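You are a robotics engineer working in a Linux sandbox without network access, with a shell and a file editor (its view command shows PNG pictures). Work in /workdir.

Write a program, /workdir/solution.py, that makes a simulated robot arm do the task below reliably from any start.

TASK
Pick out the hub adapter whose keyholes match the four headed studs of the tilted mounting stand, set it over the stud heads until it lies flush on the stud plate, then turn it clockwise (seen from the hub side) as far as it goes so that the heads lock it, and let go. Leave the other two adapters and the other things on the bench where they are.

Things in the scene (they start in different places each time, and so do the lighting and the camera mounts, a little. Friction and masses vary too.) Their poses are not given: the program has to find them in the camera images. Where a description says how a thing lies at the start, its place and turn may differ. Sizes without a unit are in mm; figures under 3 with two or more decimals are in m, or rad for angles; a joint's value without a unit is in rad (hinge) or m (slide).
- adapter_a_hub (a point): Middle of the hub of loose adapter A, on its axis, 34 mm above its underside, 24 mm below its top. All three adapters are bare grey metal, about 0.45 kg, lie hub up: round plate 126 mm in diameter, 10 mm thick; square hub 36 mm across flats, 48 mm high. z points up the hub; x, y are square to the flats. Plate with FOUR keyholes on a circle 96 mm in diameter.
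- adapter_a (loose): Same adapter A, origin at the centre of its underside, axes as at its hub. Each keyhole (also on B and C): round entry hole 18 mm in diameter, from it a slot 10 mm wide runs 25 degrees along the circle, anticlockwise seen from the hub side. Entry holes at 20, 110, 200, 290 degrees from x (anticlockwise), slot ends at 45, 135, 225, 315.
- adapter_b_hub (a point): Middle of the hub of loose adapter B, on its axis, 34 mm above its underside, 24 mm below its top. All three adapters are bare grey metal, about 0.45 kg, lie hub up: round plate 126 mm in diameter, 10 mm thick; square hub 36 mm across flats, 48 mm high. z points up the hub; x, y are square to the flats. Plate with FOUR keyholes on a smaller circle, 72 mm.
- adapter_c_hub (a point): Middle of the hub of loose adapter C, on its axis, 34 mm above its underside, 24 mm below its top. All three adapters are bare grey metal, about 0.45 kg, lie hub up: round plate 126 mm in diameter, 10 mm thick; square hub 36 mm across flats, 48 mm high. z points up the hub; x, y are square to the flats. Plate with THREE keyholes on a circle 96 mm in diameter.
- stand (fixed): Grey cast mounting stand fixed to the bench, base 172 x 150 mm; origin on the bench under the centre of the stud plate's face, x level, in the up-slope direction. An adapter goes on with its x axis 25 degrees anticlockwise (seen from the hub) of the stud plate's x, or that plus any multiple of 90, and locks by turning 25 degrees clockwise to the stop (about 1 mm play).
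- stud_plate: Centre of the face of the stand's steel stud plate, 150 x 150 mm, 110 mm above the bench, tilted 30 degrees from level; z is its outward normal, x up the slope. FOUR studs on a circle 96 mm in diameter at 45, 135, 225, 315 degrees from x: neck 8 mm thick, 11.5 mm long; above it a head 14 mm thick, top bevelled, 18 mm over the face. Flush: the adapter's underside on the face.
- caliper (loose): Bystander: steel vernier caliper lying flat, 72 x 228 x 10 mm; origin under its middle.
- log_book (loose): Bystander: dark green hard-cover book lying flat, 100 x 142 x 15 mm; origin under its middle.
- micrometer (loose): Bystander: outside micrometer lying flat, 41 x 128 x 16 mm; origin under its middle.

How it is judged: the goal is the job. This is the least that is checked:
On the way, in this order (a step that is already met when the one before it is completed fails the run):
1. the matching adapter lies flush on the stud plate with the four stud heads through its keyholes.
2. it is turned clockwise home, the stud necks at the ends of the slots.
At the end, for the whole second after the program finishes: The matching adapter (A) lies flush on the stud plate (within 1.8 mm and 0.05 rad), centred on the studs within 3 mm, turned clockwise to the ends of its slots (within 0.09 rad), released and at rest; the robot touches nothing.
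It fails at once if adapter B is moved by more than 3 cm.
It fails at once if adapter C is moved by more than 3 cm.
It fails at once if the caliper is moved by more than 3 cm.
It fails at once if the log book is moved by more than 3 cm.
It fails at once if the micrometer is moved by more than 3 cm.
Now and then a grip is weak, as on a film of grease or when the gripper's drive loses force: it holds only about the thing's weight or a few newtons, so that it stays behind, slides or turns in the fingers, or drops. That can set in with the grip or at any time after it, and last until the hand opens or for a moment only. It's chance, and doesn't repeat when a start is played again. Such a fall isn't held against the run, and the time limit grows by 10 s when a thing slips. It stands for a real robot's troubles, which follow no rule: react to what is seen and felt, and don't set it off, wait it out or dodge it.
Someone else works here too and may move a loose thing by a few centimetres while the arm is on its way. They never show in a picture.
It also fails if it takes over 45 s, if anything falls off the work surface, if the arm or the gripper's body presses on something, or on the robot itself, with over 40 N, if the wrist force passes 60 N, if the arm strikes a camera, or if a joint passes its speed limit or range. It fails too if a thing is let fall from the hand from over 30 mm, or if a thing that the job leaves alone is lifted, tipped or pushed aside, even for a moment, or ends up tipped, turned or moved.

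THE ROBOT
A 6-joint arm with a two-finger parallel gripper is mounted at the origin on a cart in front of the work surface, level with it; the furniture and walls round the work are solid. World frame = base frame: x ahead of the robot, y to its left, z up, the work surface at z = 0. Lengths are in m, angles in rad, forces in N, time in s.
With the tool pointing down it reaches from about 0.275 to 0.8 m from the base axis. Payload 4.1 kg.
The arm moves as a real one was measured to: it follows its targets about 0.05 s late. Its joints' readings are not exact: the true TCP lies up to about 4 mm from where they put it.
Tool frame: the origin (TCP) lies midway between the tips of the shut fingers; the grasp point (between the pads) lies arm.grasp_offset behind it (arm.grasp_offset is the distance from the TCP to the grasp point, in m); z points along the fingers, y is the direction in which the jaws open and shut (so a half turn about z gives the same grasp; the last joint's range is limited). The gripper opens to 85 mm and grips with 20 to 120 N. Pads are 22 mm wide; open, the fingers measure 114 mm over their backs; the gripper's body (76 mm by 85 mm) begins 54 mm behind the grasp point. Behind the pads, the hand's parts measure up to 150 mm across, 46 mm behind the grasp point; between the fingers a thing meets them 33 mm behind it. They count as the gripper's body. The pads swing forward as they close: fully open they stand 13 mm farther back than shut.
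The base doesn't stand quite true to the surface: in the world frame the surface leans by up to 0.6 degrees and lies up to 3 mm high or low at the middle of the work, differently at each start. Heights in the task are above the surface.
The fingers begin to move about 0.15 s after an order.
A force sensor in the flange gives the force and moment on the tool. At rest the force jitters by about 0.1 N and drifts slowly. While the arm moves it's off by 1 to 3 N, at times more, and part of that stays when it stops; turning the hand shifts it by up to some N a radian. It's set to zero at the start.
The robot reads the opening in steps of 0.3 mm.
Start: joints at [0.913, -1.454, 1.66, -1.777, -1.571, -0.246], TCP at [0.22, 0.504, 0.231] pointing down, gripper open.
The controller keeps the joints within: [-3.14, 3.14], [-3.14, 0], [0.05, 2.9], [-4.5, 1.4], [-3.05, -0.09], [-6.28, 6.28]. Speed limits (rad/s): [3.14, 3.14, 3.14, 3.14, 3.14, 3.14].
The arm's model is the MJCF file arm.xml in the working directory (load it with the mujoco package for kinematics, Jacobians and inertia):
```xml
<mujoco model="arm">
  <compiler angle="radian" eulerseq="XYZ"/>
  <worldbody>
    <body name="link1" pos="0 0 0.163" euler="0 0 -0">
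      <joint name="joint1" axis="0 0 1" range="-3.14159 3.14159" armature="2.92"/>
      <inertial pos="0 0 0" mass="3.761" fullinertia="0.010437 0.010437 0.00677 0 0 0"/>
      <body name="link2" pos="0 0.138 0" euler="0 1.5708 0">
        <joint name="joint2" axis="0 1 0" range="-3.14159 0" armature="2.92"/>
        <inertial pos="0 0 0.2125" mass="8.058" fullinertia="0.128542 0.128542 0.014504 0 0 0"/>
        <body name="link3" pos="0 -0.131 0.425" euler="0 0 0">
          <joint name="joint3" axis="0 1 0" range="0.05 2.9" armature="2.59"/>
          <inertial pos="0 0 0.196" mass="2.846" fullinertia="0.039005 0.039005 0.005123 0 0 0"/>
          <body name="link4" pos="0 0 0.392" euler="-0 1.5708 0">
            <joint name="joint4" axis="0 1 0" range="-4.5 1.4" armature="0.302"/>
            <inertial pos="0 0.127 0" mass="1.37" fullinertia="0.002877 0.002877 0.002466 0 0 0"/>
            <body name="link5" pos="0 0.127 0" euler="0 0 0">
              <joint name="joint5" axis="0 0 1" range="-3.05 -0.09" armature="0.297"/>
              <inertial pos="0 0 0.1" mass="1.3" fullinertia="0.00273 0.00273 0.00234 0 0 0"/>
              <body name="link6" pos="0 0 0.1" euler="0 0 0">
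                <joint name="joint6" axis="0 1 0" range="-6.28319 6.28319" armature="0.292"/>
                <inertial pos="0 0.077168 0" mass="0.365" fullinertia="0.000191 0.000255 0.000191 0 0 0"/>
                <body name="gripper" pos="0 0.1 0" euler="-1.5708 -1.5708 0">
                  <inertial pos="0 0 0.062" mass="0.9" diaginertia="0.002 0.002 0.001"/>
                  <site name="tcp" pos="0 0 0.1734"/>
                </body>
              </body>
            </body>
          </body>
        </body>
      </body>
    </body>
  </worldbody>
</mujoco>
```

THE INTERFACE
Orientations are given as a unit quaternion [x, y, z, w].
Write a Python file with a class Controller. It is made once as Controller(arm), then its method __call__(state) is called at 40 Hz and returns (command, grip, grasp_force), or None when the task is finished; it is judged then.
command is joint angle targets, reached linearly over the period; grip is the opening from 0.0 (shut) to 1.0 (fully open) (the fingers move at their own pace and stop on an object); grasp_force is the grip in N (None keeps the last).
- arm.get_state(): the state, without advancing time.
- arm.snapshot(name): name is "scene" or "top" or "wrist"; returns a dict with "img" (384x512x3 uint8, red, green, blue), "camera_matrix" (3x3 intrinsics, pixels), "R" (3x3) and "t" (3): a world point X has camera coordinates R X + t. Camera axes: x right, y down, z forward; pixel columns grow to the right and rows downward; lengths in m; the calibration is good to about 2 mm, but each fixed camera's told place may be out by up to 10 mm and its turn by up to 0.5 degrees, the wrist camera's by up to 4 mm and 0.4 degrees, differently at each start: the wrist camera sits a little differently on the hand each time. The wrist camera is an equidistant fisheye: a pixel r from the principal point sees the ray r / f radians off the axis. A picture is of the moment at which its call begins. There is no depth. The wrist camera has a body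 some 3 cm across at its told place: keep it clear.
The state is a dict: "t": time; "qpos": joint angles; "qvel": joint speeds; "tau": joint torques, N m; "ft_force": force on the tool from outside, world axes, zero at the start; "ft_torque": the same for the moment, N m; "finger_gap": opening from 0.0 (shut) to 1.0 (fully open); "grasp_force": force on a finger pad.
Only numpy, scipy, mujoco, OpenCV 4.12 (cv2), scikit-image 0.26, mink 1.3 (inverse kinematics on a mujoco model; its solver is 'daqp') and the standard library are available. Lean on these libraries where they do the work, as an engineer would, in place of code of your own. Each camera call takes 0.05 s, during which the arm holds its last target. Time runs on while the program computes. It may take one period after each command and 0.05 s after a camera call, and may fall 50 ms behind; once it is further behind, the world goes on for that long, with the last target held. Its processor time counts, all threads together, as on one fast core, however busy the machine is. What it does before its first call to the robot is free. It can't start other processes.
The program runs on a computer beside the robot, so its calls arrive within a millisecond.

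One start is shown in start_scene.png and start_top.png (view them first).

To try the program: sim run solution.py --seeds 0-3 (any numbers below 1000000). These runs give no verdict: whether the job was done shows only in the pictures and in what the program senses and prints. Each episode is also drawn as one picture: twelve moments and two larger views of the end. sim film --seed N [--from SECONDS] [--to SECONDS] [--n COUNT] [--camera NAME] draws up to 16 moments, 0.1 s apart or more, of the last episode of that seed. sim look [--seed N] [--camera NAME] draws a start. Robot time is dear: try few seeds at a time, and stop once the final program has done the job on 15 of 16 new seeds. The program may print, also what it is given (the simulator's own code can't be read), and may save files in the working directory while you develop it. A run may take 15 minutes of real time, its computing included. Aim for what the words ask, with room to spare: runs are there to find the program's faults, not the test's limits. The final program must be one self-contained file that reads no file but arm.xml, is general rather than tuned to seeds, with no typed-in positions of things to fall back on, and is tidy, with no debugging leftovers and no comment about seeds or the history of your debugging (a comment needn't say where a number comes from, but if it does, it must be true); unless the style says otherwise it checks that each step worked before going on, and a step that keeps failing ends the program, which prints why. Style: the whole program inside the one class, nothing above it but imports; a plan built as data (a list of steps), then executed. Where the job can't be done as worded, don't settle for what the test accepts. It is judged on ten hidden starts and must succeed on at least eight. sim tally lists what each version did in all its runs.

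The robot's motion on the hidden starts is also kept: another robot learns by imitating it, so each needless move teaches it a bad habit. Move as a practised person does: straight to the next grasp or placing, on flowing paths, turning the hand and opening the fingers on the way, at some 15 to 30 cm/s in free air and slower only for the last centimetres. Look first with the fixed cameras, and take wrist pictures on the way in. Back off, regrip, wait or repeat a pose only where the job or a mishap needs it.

View /workdir/start_scene.png

View /workdir/start_top.png

```bash
cd /workdir; ls -la; cat arm.xml; sim --help; sim run --help; sim look --help; sim film --help; nproc; python -V
```

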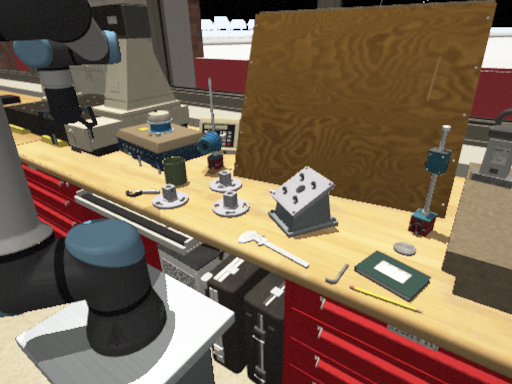

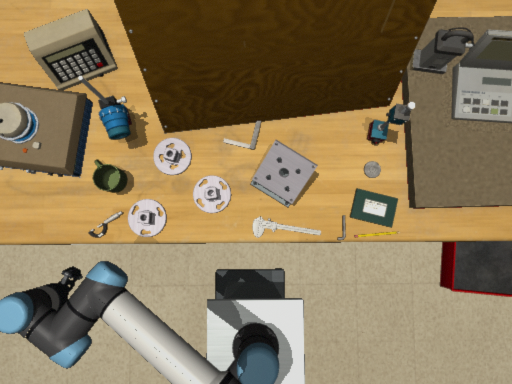

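```text
total 628
drwxr-xr-x  3 agent agent   4096 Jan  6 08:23 .
drwxr-xr-x 23 root  root    4096 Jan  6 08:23 ..
-rw-r--r--  1 agent agent   1908 Jan  1  1970 arm.xml
drwxr-xr-x  2 agent agent   4096 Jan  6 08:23 pics
-rw-r--r--  1 agent agent 336747 Jan  1  1970 start_scene.png
-rw-r--r--  1 agent agent 284449 Jan  1  1970 start_top.png
<mujoco model="arm">
  <compiler angle="radian" eulerseq="XYZ"/>
  <worldbody>
    <body name="link1" pos="0 0 0.163" euler="0 0 -0">
      <joint name="joint1" axis="0 0 1" range="-3.14159 3.14159" armature="2.92"/>
      <inertial pos="0 0 0" mass="3.761" fullinertia="0.010437 0.010437 0.00677 0 0 0"/>
      <body name="link2" pos="0 0.138 0" euler="0 1.5708 0">
        <joint name="joint2" axis="0 1 0" range="-3.14159 0" armature="2.92"/>
        <inertial pos="0 0 0.2125" mass="8.058" fullinertia="0.128542 0.128542 0.014504 0 0 0"/>
        <body name="link3" pos="0 -0.131 0.425" euler="0 0 0">
          <joint name="joint3" axis="0 1 0" range="0.05 2.9" armature="2.59"/>
          <inertial pos="0 0 0.196" mass="2.846" fullinertia="0.039005 0.039005 0.005123 0 0 0"/>
          <body name="link4" pos="0 0 0.392" euler="-0 1.5708 0">
            <joint name="joint4" axis="0 1 0" range="-4.5 1.4" armature="0.302"/>
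            <inertial pos="0 0.127 0" mass="1.37" fullinertia="0.002877 0.002877 0.002466 0 0 0"/>
            <body name="link5" pos="0 0.127 0" euler="0 0 0">
              <joint name="joint5" axis="0 0 1" range="-3.05 -0.09" armature="0.297"/>
              <inertial pos="0 0 0.1" mass="1.3" fullinertia="0.00273 0.00273 0.00234 0 0 0"/>
              <body name="link6" pos="0 0 0.1" euler="0 0 0">
                <joint name="joint6" axis="0 1 0" range="-6.28319 6.28319" armature="0.292"/>
                <inertial pos="0 0.077168 0" mass="0.365" fullinertia="0.000191 0.000255 0.000191 0 0 0"/>
                <body name="gripper" pos="0 0.1 0" euler="-1.5708 -1.5708 0">
                  <inertial pos="0 0 0.062" mass="0.9" diaginertia="0.002 0.002 0.001"/>
                  <site name="tcp" pos="0 0 0.1734"/>
                </body>
              </body>
            </body>
          </body>
        </body>
      </body>
    </body>
  </worldbody>
</mujoco>usage: sim [-h] {run,look,film,tally} ...

positional arguments:
  {run,look,film,tally}

options:
  -h, --help            show this help message and exit
usage: sim run [-h] [--seeds SEEDS] [--film] program

positional arguments:
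  program

options:
  -h, --help     show this help message and exit
  --seeds SEEDS
  --film
usage: sim look [-h] [--seed SEED] [--camera CAMERA]

options:
  -h, --help       show this help message and exit
  --seed SEED
  --camera CAMERA
usage: sim film [-h] [--seed SEED] [--from START] [--to STOP] [--n N]
                [--camera CAMERA]

options:
  -h, --help       show this help message and exit
  --seed SEED
  --from START
  --to STOP
  --n N
  --camera CAMERA
4
Python 3.13.15
```

```bash
cd /workdir; mkdir -p data; cat > cap.py <<'E'
import numpy as np, pickle, time, os
class Controller:
    def __init__(s, arm):
        s.arm=arm
        d={n:arm.snapshot(n) for n in ("top","scene","wrist")}
        d['state']=arm.get_state(); d['go']=arm.grasp_offset
        k=len(os.listdir('data'))
        pickle.dump(d,open(f'data/s{k:03d}.pkl','wb'))
        if k==0:
            print(d['state'],d['go'],[a for a in dir(arm)])
            for n in ("top","scene","wrist"): print(n,{a:b for a,b in d[n].items() if a!='img'}, -d[n]['R'].T@d[n]['t'])
    def __call__(s,st): return None
E
time sim run cap.py --seeds 0-7; ls pics data; sim tally
```

```text
seed 0: ran (1.45 s)
  peaks (forces smoothed over 0.04 s; joint_speed as a share of its limit): {'wrist_N': 0.03, 'joint_speed': 0.0}
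seed 1: ran (1.45 s)
  peaks (forces smoothed over 0.04 s; joint_speed as a share of its limit): {'wrist_N': 0.01, 'joint_speed': 0.0}
seed 2: ran (1.45 s)
  peaks (forces smoothed over 0.04 s; joint_speed as a share of its limit): {'wrist_N': 0.02, 'joint_speed': 0.0}
  printed:
    {'t': 0.15, 'qpos': array([ 0.9129  , -1.4535  ,  1.659996, -1.777296, -1.5708  , -0.246096]), 'qvel': array([-0.00152029,  0.00156135, -0.00155951,  0.0014956 ,  0.00142315,
            0.00082485]), 'tau': array([ 2.80463346e-02, -2.82711223e+01, -2.26059145e+01, -2.47542442e+00,
           -2.93466234e-02, -2.29035385e-02]), 'ft_force': array([-0.06600984,  0.01672611,  0.05068563]), 'ft_torque': array([0.0012676 , 0.00234655, 0.00029761]), 'grasp_force': 0.0, 'finger_gap': 1.001463700234192} 0.0187 ['MotionError', '__class__', '__delattr__', '__dict__', '__dir__', '__doc__', '__eq__', '__format__', '__ge__', '__getattribute__', '__getstate__', '__gt__', '__hash__', '__init__', '__init_subclass__', '__le__', '__lt__', '__module__', '__ne__', '__new__', '__reduce__', '__reduce_ex__', '__repr__', '__setattr__', '__sizeof__', '__str__', '__subclasshook__', '__weakref__', 'get_state', 'grasp_offset', 'snapshot']
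    top {'camera_matrix': array([[421.39173401,   0.        , 248.52773647],
           [  0.        , 421.39173401, 191.47356912],
           [  0.        ,   0.        ,   1.        ]]), 'R': array([[-0.02996356, -0.9994591 , -0.01355322],
           [-0.99522245,  0.03109159, -0.0925505 ],
           [ 0.09292183,  0.01071533, -0.99561575]]), 't': array([0.0491879 , 0.50242141, 1.38576308])} [0.37272726 0.01869131 1.42685355]
    scene {'camera_matrix': array([[323.57242888,   0.        , 257.76675608],
           [  0.        , 323.57242888, 196.0268042 ],
           [  0.        ,   0.        ,   1.        ]]), 'R': array([[ 0.60326958, -0.79752571, -0.00430856],
           [-0.34472434, -0.25587941, -0.90315605],
           [ 0.7191877 ,  0.54633184, -0.42929079]]), 't': array([-0.28204915,  0.24980793,  0.6739443 ])} [-0.22842591 -0.52921797  0.51371839]
    wrist {'camera_matrix': array([[297.31863964,   0.        , 258.80786426],
           [  0.        , 297.31863964, 184.914825  ],
           [  0.        ,   0.        ,   1.        ]]), 'R': array([[ 9.16178173e-01, -4.00771198e-01,  5.23917192e-05],
           [-3.81725123e-01, -8.72598285e-01,  3.04726374e-01],
           [-1.22079837e-01, -2.79203652e-01, -9.52439937e-01]]), 't': array([-0.0013731 ,  0.48521839,  0.5474124 ])} [0.25330607 0.57568997 0.37351867]
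seed 3: ran (1.45 s)
  peaks (forces smoothed over 0.04 s; joint_speed as a share of its limit): {'wrist_N': 0.02, 'joint_speed': 0.0}
seed 4: ran (1.45 s)
  peaks (forces smoothed over 0.04 s; joint_speed as a share of its limit): {'wrist_N': 0.02, 'joint_speed': 0.0}
seed 5: ran (1.45 s)
  peaks (forces smoothed over 0.04 s; joint_speed as a share of its limit): {'wrist_N': 0.02, 'joint_speed': 0.0}
seed 6: ran (1.45 s)
  peaks (forces smoothed over 0.04 s; joint_speed as a share of its limit): {'wrist_N': 0.02, 'joint_speed': 0.0}
seed 7: ran (1.45 s)
  peaks (forces smoothed over 0.04 s; joint_speed as a share of its limit): {'wrist_N': 0.03, 'joint_speed': 0.0}
8 run
data:
s000.pkl
s001.pkl
s002.pkl
s003.pkl
s004.pkl
s005.pkl
s006.pkl
s007.pkl

pics:
version 1, cap.py: 8 runs, on seeds 0-7; peak wrist force 0 N, highest fall 0 mm, largest shift of a thing to be left alone 0 mm
The program as it stands hasn't run.

real	0m14.799s
user	0m0.027s
sys	0m0.008s
```

```bash
cd /workdir; cat > v.py <<'E'
import pickle,cv2,numpy as np
D=[pickle.load(open(f'data/s{k:03d}.pkl','rb')) for k in range(8)]
for n in ('top','scene'):
    ims=[d[n]['img'] for d in D]
    if n=='top': ims=[cv2.resize(i[80:280,60:460],None,fx=2,fy=2,interpolation=cv2.INTER_CUBIC) for i in ims]
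    else: ims=[cv2.resize(i[120:320,80:480],None,fx=2,fy=2,interpolation=cv2.INTER_CUBIC) for i in ims]
    cv2.imwrite(f'/tmp/{n}.png',np.vstack([np.hstack(ims[i:i+2]) for i in range(0,8,2)])[...,::-1])
cv2.imwrite('/tmp/wrist.png',np.hstack([D[0]['wrist']['img'],D[1]['wrist']['img']])[...,::-1])
for d in D:
    print([np.round(-d[n]['R'].T@d[n]['t'],3) for n in ('top','scene','wrist')],[round(d[n]['camera_matrix'][0,0]) for n in ('top','scene','wrist')])
E
python v.py
```

View /tmp/top.png

View /tmp/scene.png

View /tmp/wrist.png

```text
[array([0.373, 0.019, 1.427]), array([-0.228, -0.529,  0.514]), array([0.253, 0.576, 0.374])] [421, 324, 297]
[array([0.391, 0.039, 1.405]), array([-0.221, -0.531,  0.515]), array([0.253, 0.576, 0.374])] [421, 324, 297]
[array([0.376, 0.024, 1.418]), array([-0.222, -0.515,  0.513]), array([0.253, 0.576, 0.374])] [421, 324, 297]
[array([0.397, 0.039, 1.395]), array([-0.199, -0.509,  0.52 ]), array([0.253, 0.576, 0.374])] [421, 324, 297]
[array([0.38 , 0.015, 1.427]), array([-0.199, -0.498,  0.546]), array([0.253, 0.576, 0.374])] [421, 324, 297]
[array([0.364, 0.023, 1.42 ]), array([-0.213, -0.503,  0.509]), array([0.253, 0.576, 0.374])] [421, 324, 297]
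[array([0.397, 0.038, 1.393]), array([-0.207, -0.502,  0.547]), array([0.253, 0.576, 0.374])] [421, 324, 297]
[array([0.379, 0.034, 1.393]), array([-0.239, -0.523,  0.503]), array([0.253, 0.576, 0.374])] [421, 324, 297]
```

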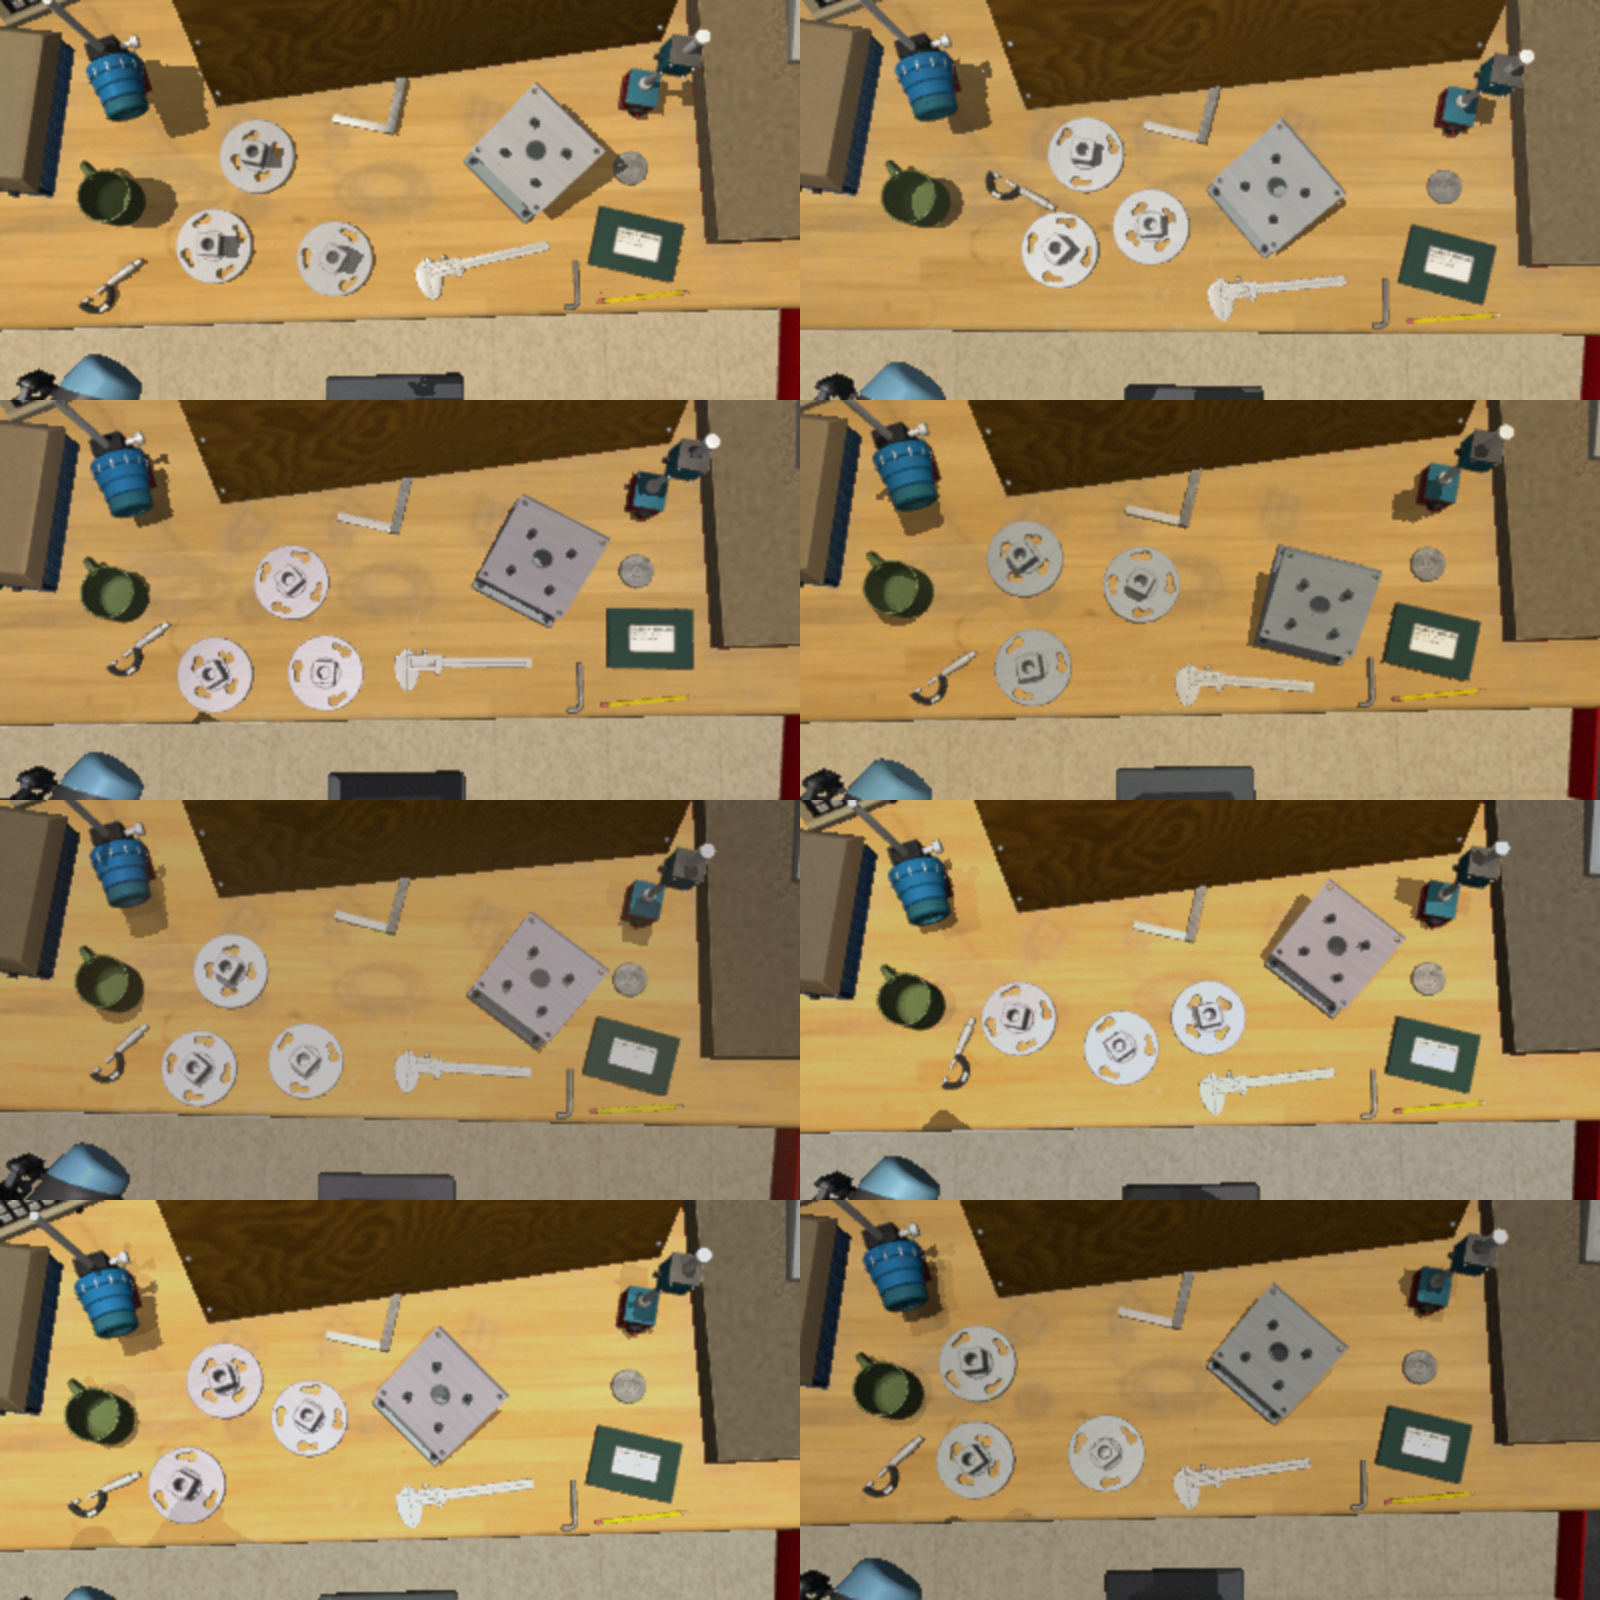

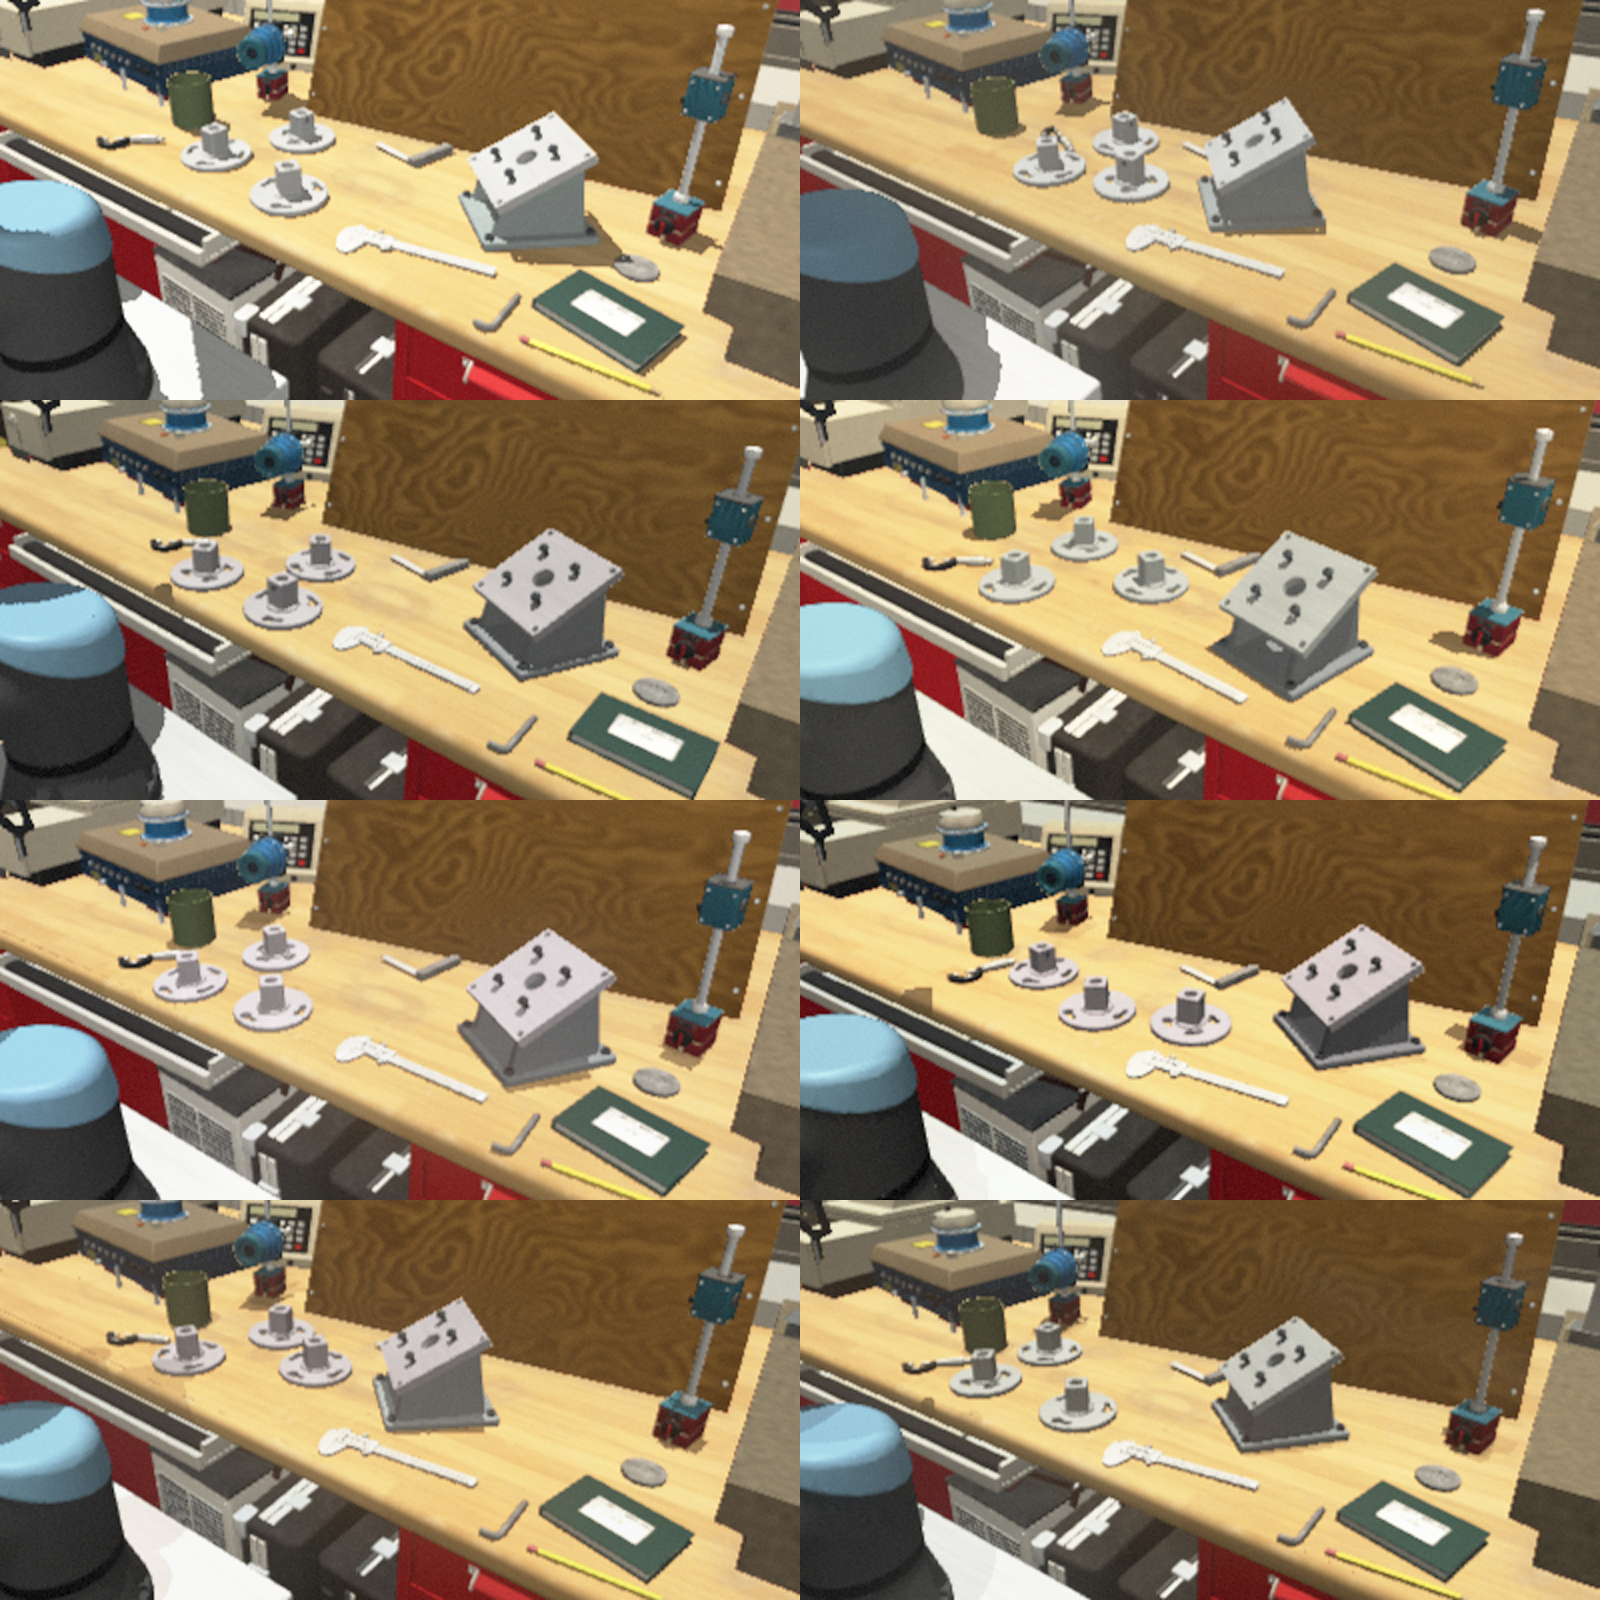

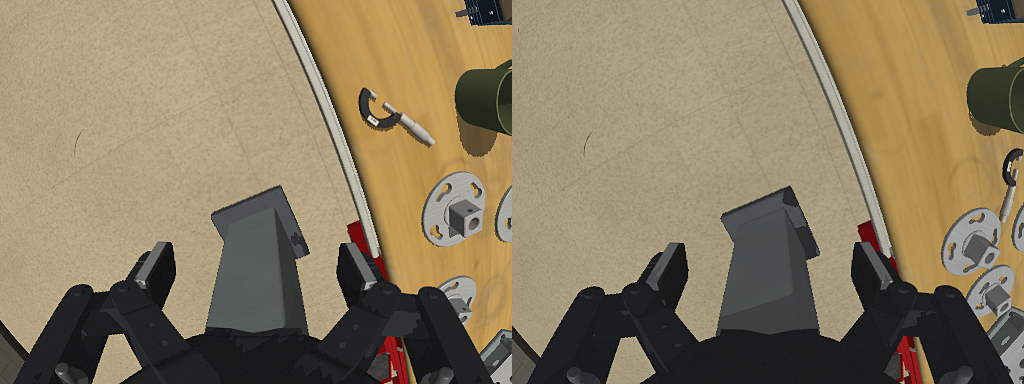

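```bash
cd /workdir; cat > t1.py <<'E'
import pickle,cv2,numpy as np,mujoco
D=[pickle.load(open(f'data/s{k:03d}.pkl','rb')) for k in range(8)]
m=mujoco.MjModel.from_xml_path('arm.xml');dd=mujoco.MjData(m)
d=D[0];dd.qpos[:]=d['state']['qpos'];mujoco.mj_kinematics(m,dd)
R=dd.site_xmat[0].reshape(3,3);p=dd.site_xpos[0];w=d['wrist']
print(R,p,'cam',R.T@(-w['R'].T@w['t']-p),R.T@w['R'].T)
def proj(s,X):
    c=X@s['R'].T+s['t'];K=s['camera_matrix'];return c[...,:2]/c[...,2:]*K[0,0]+K[:2,2]
xs=np.arange(0.95,0.25,-.002);ys=np.arange(.7,-.7,-.002)
X=np.stack(np.broadcast_arrays(xs[:,None],ys[None],0.0),-1)
out=[]
for d in D[:4]:
    uv=proj(d['top'],X).astype('f4');im=cv2.remap(d['top']['img'],uv,None,cv2.INTER_LINEAR)
    f=im.astype('f4');g=(f[...,0]-f[...,2])/(f[...,0]+f[...,2]+10)
    for x in np.arange(.3,.95,.1): cv2.line(im,(0,int((.95-x)/.002)),(700,int((.95-x)/.002)),(0,0,255))
    for y in np.arange(-.6,.7,.1): cv2.line(im,(int((.7-y)/.002),0),(int((.7-y)/.002),350),(0,0,255))
    out.append(np.hstack([im,np.repeat(np.clip(g*400+50,0,255).astype('u1')[...,None],3,2)]))
cv2.imwrite('/tmp/a.png',np.vstack(out)[...,::-1])
E
python t1.py
```

View /tmp/a.png

```text
[[ 4.00256432e-01  9.16403180e-01  4.02667708e-06]
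 [ 9.16403180e-01 -4.00256432e-01 -6.62275326e-06]
 [-4.45740875e-06  6.34085927e-06 -1.00000000e+00]] [0.22012471 0.50400998 0.23130534] cam [ 0.07896819  0.00171802 -0.14221367] [[-5.61794292e-04 -9.52441138e-01 -3.04722109e-01]
 [ 9.99999841e-01 -5.49108035e-04 -1.27332805e-04]
 [-4.60483567e-05 -3.04722132e-01  9.52441295e-01]]
```

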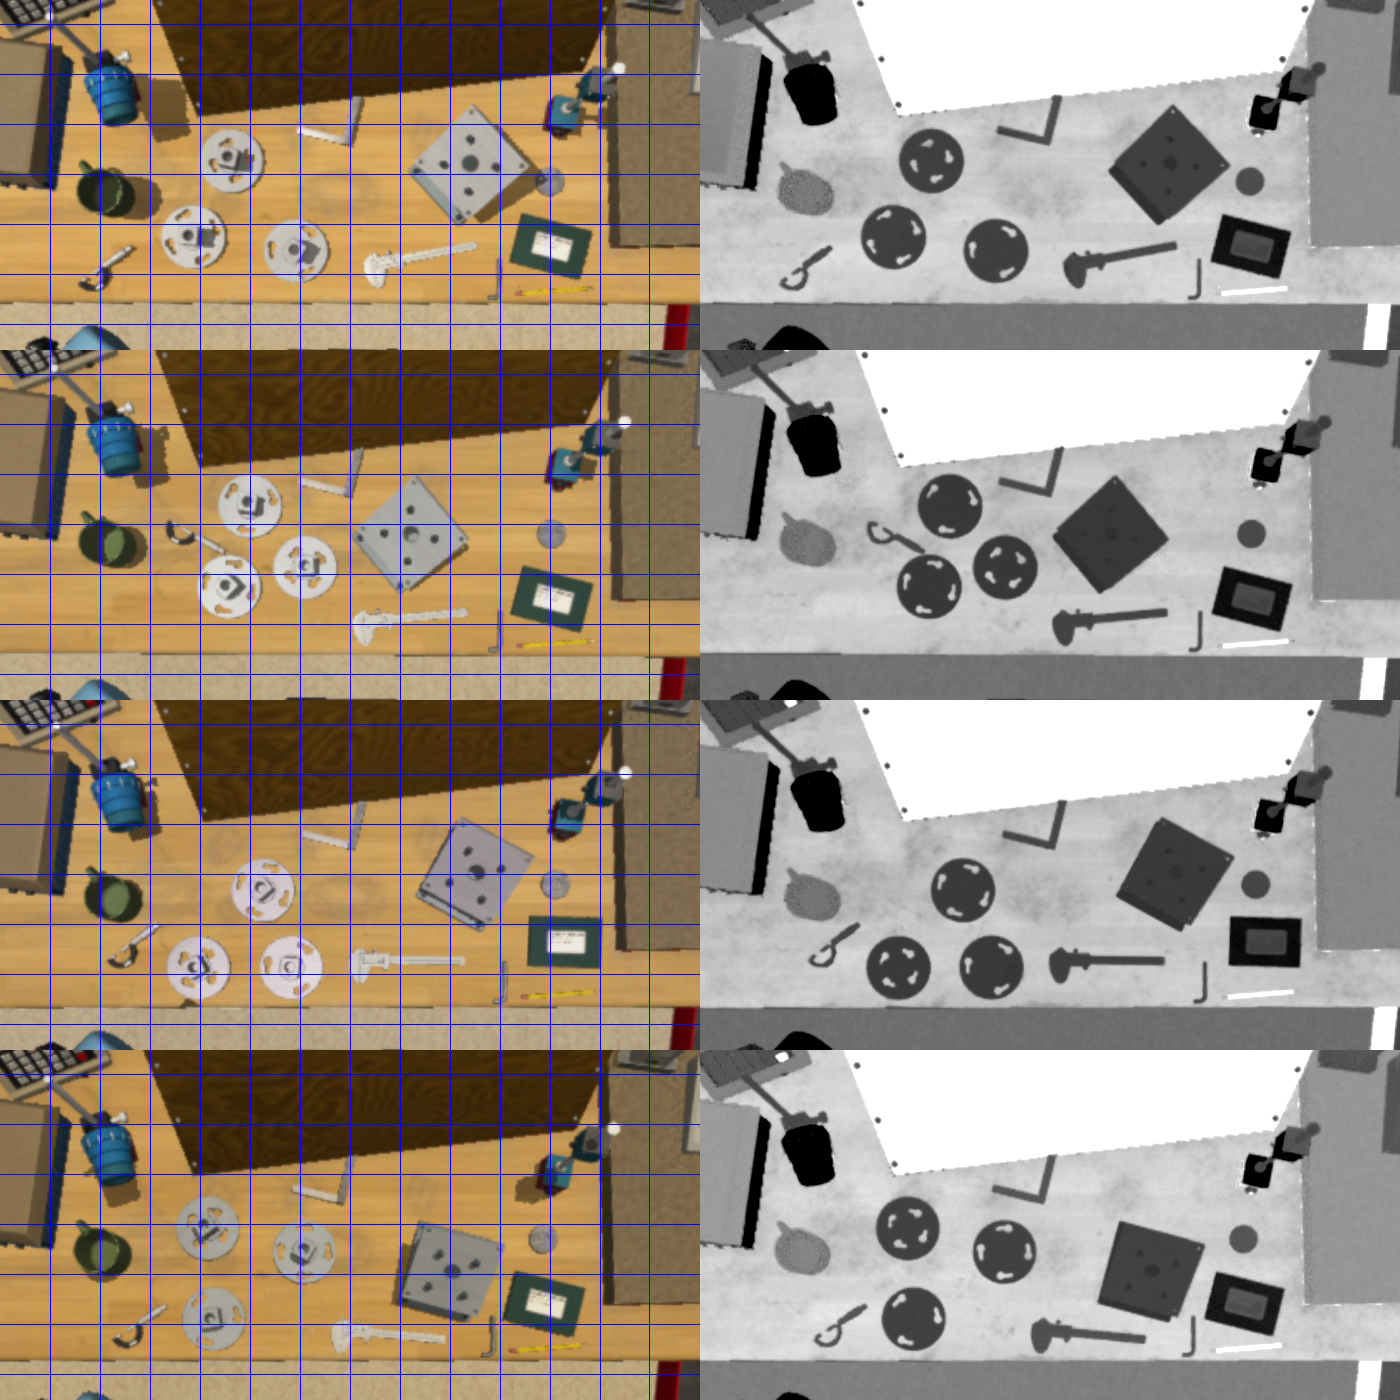

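```bash
cd /workdir; cat > base.py <<'E'
import cv2
import mujoco
import numpy as np
from scipy.spatial.transform import Rotation


class Base:
    DT = 0.025
    PLATE_R, PLATE_T = 0.063, 0.010
    KEYHOLES = {"A": (4, 0.048), "B": (4, 0.036), "C": (3, 0.048)}
    SLOT = np.radians(25)
    FACE_Z, FACE_HALF, TILT = 0.110, 0.075, np.radians(30)

    @staticmethod
    def pose(p=(0, 0, 0), rotvec=(0, 0, 0)):
        T = np.eye(4)
        T[:3, :3] = cv2.Rodrigues(np.asarray(rotvec, float))[0]
        T[:3, 3] = p
        return T

    @staticmethod
    def apply(T, X):
        return X @ T[:3, :3].T + T[:3, 3]

    @staticmethod
    def ring(radius, angles, z=0.0):
        return np.stack(np.broadcast_arrays(radius * np.cos(angles), radius * np.sin(angles), z), -1)

    @staticmethod
    def prep(view, name):
        rgb = view["img"].astype(np.float32)
        view["fisheye"] = name == "wrist"
        view["eye"] = -view["R"].T @ view["t"]
        view["light"] = np.log(rgb[..., 1] + 20)
        view["warmth"] = (rgb[..., 0] - rgb[..., 2]) / (rgb[..., 0] + rgb[..., 2] + 10)
        view["wood"] = np.clip((view["warmth"] - 0.22) / 0.12, -1, 1) * (rgb[..., 0] > 50)
        return view

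    @staticmethod
    def project(view, X):
        c = X @ view["R"].T + view["t"]
        K = view["camera_matrix"]
        if view["fisheye"]:
            r = np.hypot(c[..., 0], c[..., 1]) + 1e-12
            scale = np.arctan2(r, c[..., 2]) / r
        else:
            scale = 1 / c[..., 2]
        return c[..., :2] * scale[..., None] * np.diag(K)[:2] + K[:2, 2]

    @staticmethod
    def sample(image, uv):
        return cv2.remap(image, uv.astype(np.float32), None, cv2.INTER_LINEAR)

    def discs(self, view, centre, half, count):
        cell = 0.003
        xs, ys = (c + np.arange(-h, h, cell) for c, h in zip(centre, half))
        grid = np.stack(np.broadcast_arrays(xs[:, None], ys[None], self.PLATE_T), -1)
        wood = self.sample(view["wood"], self.project(view, grid))
        r = np.hypot(*np.mgrid[-25:26, -25:26]) * cell
        inside, outside = (r < self.PLATE_R) & (r > 0.054), (r > self.PLATE_R + 0.001) & (r < 0.072)
        core = r < 0.028
        kernel = 0.4 * outside / outside.sum() - 0.4 * inside / inside.sum() - 0.2 * core / core.sum()
        score = cv2.filter2D(wood, -1, kernel, borderType=cv2.BORDER_CONSTANT)
        found = []
        for _ in range(count):
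            i, j = np.unravel_index(score.argmax(), score.shape)
            found.append((grid[i, j, :2], score[i, j]))
            cv2.circle(score, (int(j), int(i)), int(0.1 / cell), -1, -1)
        return found

    def keyhole_map(self, kind, radii, angles):
        count, circle = self.KEYHOLES[kind]
        pitch = 2 * np.pi / count
        a = (angles - np.radians(20) + pitch / 3) % pitch - pitch / 3
        def dist(b): return np.hypot(radii * np.cos(a - b) - circle, radii * np.sin(a - b))
        return (dist(0) < 0.009) | (dist(np.clip(a, 0, self.SLOT)) < 0.005)

    def identify(self, view, xy):
        radii, angles = np.arange(0.027, 0.059, 0.002)[:, None], np.radians(np.arange(0, 360, 2))[None]
        seen = self.sample(view["wood"], self.project(view, self.ring(radii, angles, 0.007) + [*xy, 0]))
        seen = seen - seen.mean()
        out = {}
        for kind in self.KEYHOLES:
            model = self.keyhole_map(kind, radii, angles).astype(float)
            model -= model.mean()
            match = np.fft.irfft((np.fft.rfft(seen) * np.fft.rfft(model).conj()).sum(0))
            out[kind] = (match.max() / (np.linalg.norm(seen) * np.linalg.norm(model) + 1e-9), angles[0, match.argmax()])
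        return out

    def face_pose(self, xy, yaw):
        return self.pose([*xy, self.FACE_Z], [0, 0, yaw]) @ self.pose(rotvec=[0, -self.TILT, 0])

    def find_stand(self, top, scene):
        cell = 0.004
        xs, ys = np.arange(0.25, 0.85, cell), np.arange(-0.6, 0.6, cell)
        grid = np.stack(np.broadcast_arrays(xs[:, None], ys[None], self.FACE_Z), -1)
        wood = self.sample(top["wood"], self.project(top, grid))
        r = np.hypot(*np.mgrid[-32:33, -32:33]) * cell
        inside, outside = r < 0.075, (r > 0.105) & (r < 0.125)
        score = cv2.filter2D(wood, -1, 0.25 * outside / outside.sum() - 0.75 * inside / inside.sum(), borderType=cv2.BORDER_CONSTANT)
        rough = grid[np.unravel_index(score.argmax(), score.shape)][:2]
        spots = np.vstack([self.ring(0.048, np.radians([45, 135, 225, 315]), 0.012), [0, 0, 0]])
        side = np.linspace(-0.06, 0.06, 5)
        rim = np.vstack([self.apply(self.pose(rotvec=[0, 0, k*np.pi/2]), np.stack(np.broadcast_arrays(self.FACE_HALF, side, 0), -1)) for k in range(4)])
        yaws = np.radians(np.arange(0, 360, 4))
        shifts = np.mgrid[-12:13, -12:13].reshape(2, -1).T
        points = np.array([self.apply(self.face_pose(rough, yaw), np.vstack([spots, rim])) for yaw in yaws])
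        scores = []
        for view in (top, scene):
            dark = cv2.morphologyEx(view["light"], cv2.MORPH_BLACKHAT, np.ones((13, 13))) * (view["wood"] <= 0)
            dark = cv2.GaussianBlur(np.minimum(dark, 0.6), None, 1.2)
            edge = sum(w * cv2.morphologyEx(view[k], cv2.MORPH_GRADIENT, np.ones((3, 3))) for k, w in (("light", 1), ("warmth", 2)))
            edge = cv2.GaussianBlur(np.minimum(edge, 0.4), None, 1.0)
            uv = self.project(view, points)[:, None] + shifts[None, :, None]
            s = self.sample(dark, uv[:, :, :5].reshape(len(yaws), -1, 2)).reshape(len(yaws), -1, 5).mean(2)
            s += self.sample(edge, uv[:, :, 5:].reshape(len(yaws), -1, 2)).reshape(len(yaws), -1, len(rim)).mean(2)
            scores.append(s)
        total = scores[0].max(1) + scores[1].max(1)
        best = total.argmax()
        du = shifts[scores[0][best].argmax()]
        uv = self.project(top, np.array([*rough, self.FACE_Z])) + du
        ray = top["R"].T @ np.linalg.solve(top["camera_matrix"], [*uv, 1])
        xy = (top["eye"] + ray * (self.FACE_Z - top["eye"][2]) / ray[2])[:2]
        self.dbg = (score.max(), total[best], max(total[np.abs((yaws-yaws[best]+np.pi)%(2*np.pi)-np.pi)>.6]), du, np.degrees(yaws[best]))
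        return self.face_pose(xy, yaws[best])
E
cat > t2.py <<'E'
import pickle,time,glob
from base import *
b=Base();out=[]
for f in sorted(glob.glob('data/s*.pkl')):
    d=pickle.load(open(f,'rb'));t0=time.time()
    top,sc=b.prep(d['top'],'top'),b.prep(d['scene'],'scene')
    for xy,s in b.discs(top,(.55,0),(.3,.65),5):
        print('  ',xy.round(3),round(s,2),{k:(round(v[0],2),round(np.degrees(v[1]))) for k,v in b.identify(top,xy).items()})
    t1=time.time();F=b.find_stand(top,sc);print(F[:3,3].round(3),b.dbg,t1-t0,time.time()-t1)
    row=[]
    for v in (top,sc):
        P=b.project(v,b.apply(F,b.ring(.075*2**.5,np.radians([45,135,225,315]))));c=P.mean(0).astype(int)-50
        im=cv2.resize(v['img'][c[1]:c[1]+100,c[0]:c[0]+100],None,fx=4,fy=4)
        cv2.polylines(im,[((P-c+.5)*4).astype('i4')],True,(255,0,0));row.append(im)
    out.append(np.hstack(row))
cv2.imwrite('/tmp/a.png',np.vstack([np.hstack(out[i:i+2]) for i in range(0,8,2)])[...,::-1])
E
python t2.py | sed 's/np.float..//g'
```

View /tmp/a.png

```text
   [0.448 0.109] 0.89 {'A': ((0.29), 298), 'B': ((-0.14), 60), 'C': ((0.9), 58)}
   [0.628 0.238] 0.86 {'A': ((-0.09), 168), 'B': ((0.83), 258), 'C': ((-0.12), 138)}
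   [0.475 0.31 ] 0.85 {'A': ((0.82), 84), 'B': ((-0.06), 266), 'C': ((0.28), 174)}
   [ 0.454 -0.383] 0.47 {'A': ((0.27), 34), 'B': ((-0.15), 44), 'C': ((0.26), 26)}
   [ 0.577 -0.221] 0.43 {'A': ((0.02), 290), 'B': ((-0.03), 0), 'C': ((0.01), 110)}
[ 0.602 -0.222  0.11 ] ((0.98515433), (1.711203), (1.1390678), array([2, 0]), (312.0)) 0.018459796905517578 0.07528567314147949
   [0.637 0.199] 0.87 {'A': ((0.27), 142), 'B': ((-0.13), 82), 'C': ((0.87), 22)}
   [0.514 0.091] 0.87 {'A': ((-0.09), 6), 'B': ((0.85), 96), 'C': ((-0.13), 38)}
   [0.478 0.241] 0.84 {'A': ((0.87), 316), 'B': ((-0.09), 138), 'C': ((0.26), 226)}
   [ 0.448 -0.386] 0.45 {'A': ((0.27), 36), 'B': ((-0.15), 64), 'C': ((0.24), 26)}
   [ 0.574 -0.08 ] 0.41 {'A': ((0.01), 288), 'B': ((-0.03), 0), 'C': ((0.01), 108)}
[ 0.566 -0.108  0.11 ] ((0.99051315), (1.5821271), (1.1359353), array([0, 0]), (312.0)) 0.010311603546142578 0.03985714912414551
   [0.415 0.301] 0.91 {'A': ((-0.09), 118), 'B': ((0.85), 118), 'C': ((-0.13), 118)}
   [0.415 0.118] 0.9 {'A': ((0.28), 296), 'B': ((-0.13), 60), 'C': ((0.88), 56)}
   [0.568 0.175] 0.87 {'A': ((0.86), 40), 'B': ((-0.07), 40), 'C': ((0.27), 10)}
   [ 0.559 -0.245] 0.42 {'A': ((0.05), 174), 'B': ((-0.05), 0), 'C': ((0.1), 288)}
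   [ 0.46  -0.413] 0.42 {'A': ((0.26), 46), 'B': ((-0.1), 152), 'C': ((0.25), 46)}
[ 0.586 -0.228  0.11 ] ((0.98054045), (1.7671478), (1.3472207), array([0, 0]), (332.0)) 0.011083126068115234 0.040427207946777344
   [0.592 0.283] 0.92 {'A': ((-0.08), 128), 'B': ((0.85), 36), 'C': ((-0.13), 38)}
   [0.412 0.271] 0.91 {'A': ((0.28), 10), 'B': ((-0.13), 250), 'C': ((0.91), 10)}
   [0.547 0.091] 0.89 {'A': ((0.9), 62), 'B': ((-0.06), 152), 'C': ((0.27), 62)}
   [ 0.472 -0.212] 0.42 {'A': ((0.01), 86), 'B': ((-0.06), 0), 'C': ((0.04), 176)}
   [ 0.454 -0.374] 0.35 {'A': ((0.17), 326), 'B': ((-0.1), 64), 'C': ((0.24), 56)}
[ 0.496 -0.182  0.11 ] ((0.9799558), (1.6915358), (1.3600109), array([2, 2]), (344.0)) 0.010770082473754883 0.03745698928833008
   [0.412 0.319] 0.87 {'A': ((0.86), 232), 'B': ((-0.08), 144), 'C': ((0.27), 234)}
   [0.43  0.142] 0.87 {'A': ((0.28), 80), 'B': ((-0.14), 114), 'C': ((0.89), 20)}
   [0.58  0.274] 0.84 {'A': ((-0.08), 332), 'B': ((0.84), 60), 'C': ((-0.13), 32)}
   [ 0.463 -0.395] 0.44 {'A': ((0.24), 138), 'B': ((-0.14), 144), 'C': ((0.3), 318)}
   [ 0.535 -0.245] 0.41 {'A': ((-0.0), 32), 'B': ((-0.04), 0), 'C': ((0.0), 92)}
[ 0.565 -0.23   0.11 ] ((0.9556979), (1.7160045), (1.2014909), array([ 2, -2]), (324.0)) 0.010737419128417969 0.039174556732177734
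   [ 0.517 -0.023] 0.91 {'A': ((-0.11), 192), 'B': ((0.86), 12), 'C': ((-0.14), 102)}
   [0.469 0.124] 0.9 {'A': ((0.29), 6), 'B': ((-0.11), 246), 'C': ((0.87), 4)}
   [0.523 0.298] 0.88 {'A': ((0.88), 166), 'B': ((-0.08), 78), 'C': ((0.26), 78)}
   [ 0.451 -0.41 ] 0.44 {'A': ((0.24), 320), 'B': ((-0.13), 52), 'C': ((0.3), 318)}
   [ 0.667 -0.242] 0.42 {'A': ((-0.0), 30), 'B': ((-0.03), 0), 'C': ((0.01), 30)}
[ 0.613 -0.223  0.11 ] ((0.9799008), (1.8027705), (1.2800181), array([ 1, -1]), (320.0)) 0.010560274124145508 0.038156747817993164
   [0.43 0.34] 0.92 {'A': ((0.28), 90), 'B': ((-0.12), 34), 'C': ((0.88), 90)}
   [0.601 0.274] 0.89 {'A': ((-0.1), 108), 'B': ((0.82), 198), 'C': ((-0.12), 108)}
   [0.532 0.136] 0.88 {'A': ((0.86), 56), 'B': ((-0.06), 236), 'C': ((0.28), 146)}
   [ 0.451 -0.386] 0.45 {'A': ((0.23), 50), 'B': ((-0.12), 52), 'C': ((0.3), 80)}
   [ 0.595 -0.083] 0.41 {'A': ((0.04), 296), 'B': ((-0.03), 0), 'C': ((0.04), 86)}
[ 0.55  -0.072  0.11 ] ((0.9644529), (1.677078), (1.2225631), array([0, 0]), (312.0)) 0.010869264602661133 0.038251399993896484
   [0.439 0.34 ] 0.91 {'A': ((-0.08), 308), 'B': ((0.89), 218), 'C': ((-0.14), 68)}
   [0.448 0.124] 0.88 {'A': ((0.29), 42), 'B': ((-0.12), 100), 'C': ((0.89), 40)}
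   [0.598 0.337] 0.86 {'A': ((0.89), 6), 'B': ((-0.08), 6), 'C': ((0.27), 188)}
   [ 0.595 -0.122] 0.4 {'A': ((0.27), 194), 'B': ((0.01), 196), 'C': ((0.25), 162)}
   [ 0.454 -0.383] 0.33 {'A': ((0.15), 112), 'B': ((-0.06), 112), 'C': ((0.19), 48)}
[ 0.593 -0.147  0.11 ] ((0.97426057), (1.7597092), (1.2365015), array([ 1, -1]), (316.0)) 0.010343551635742188 0.03655195236206055
```

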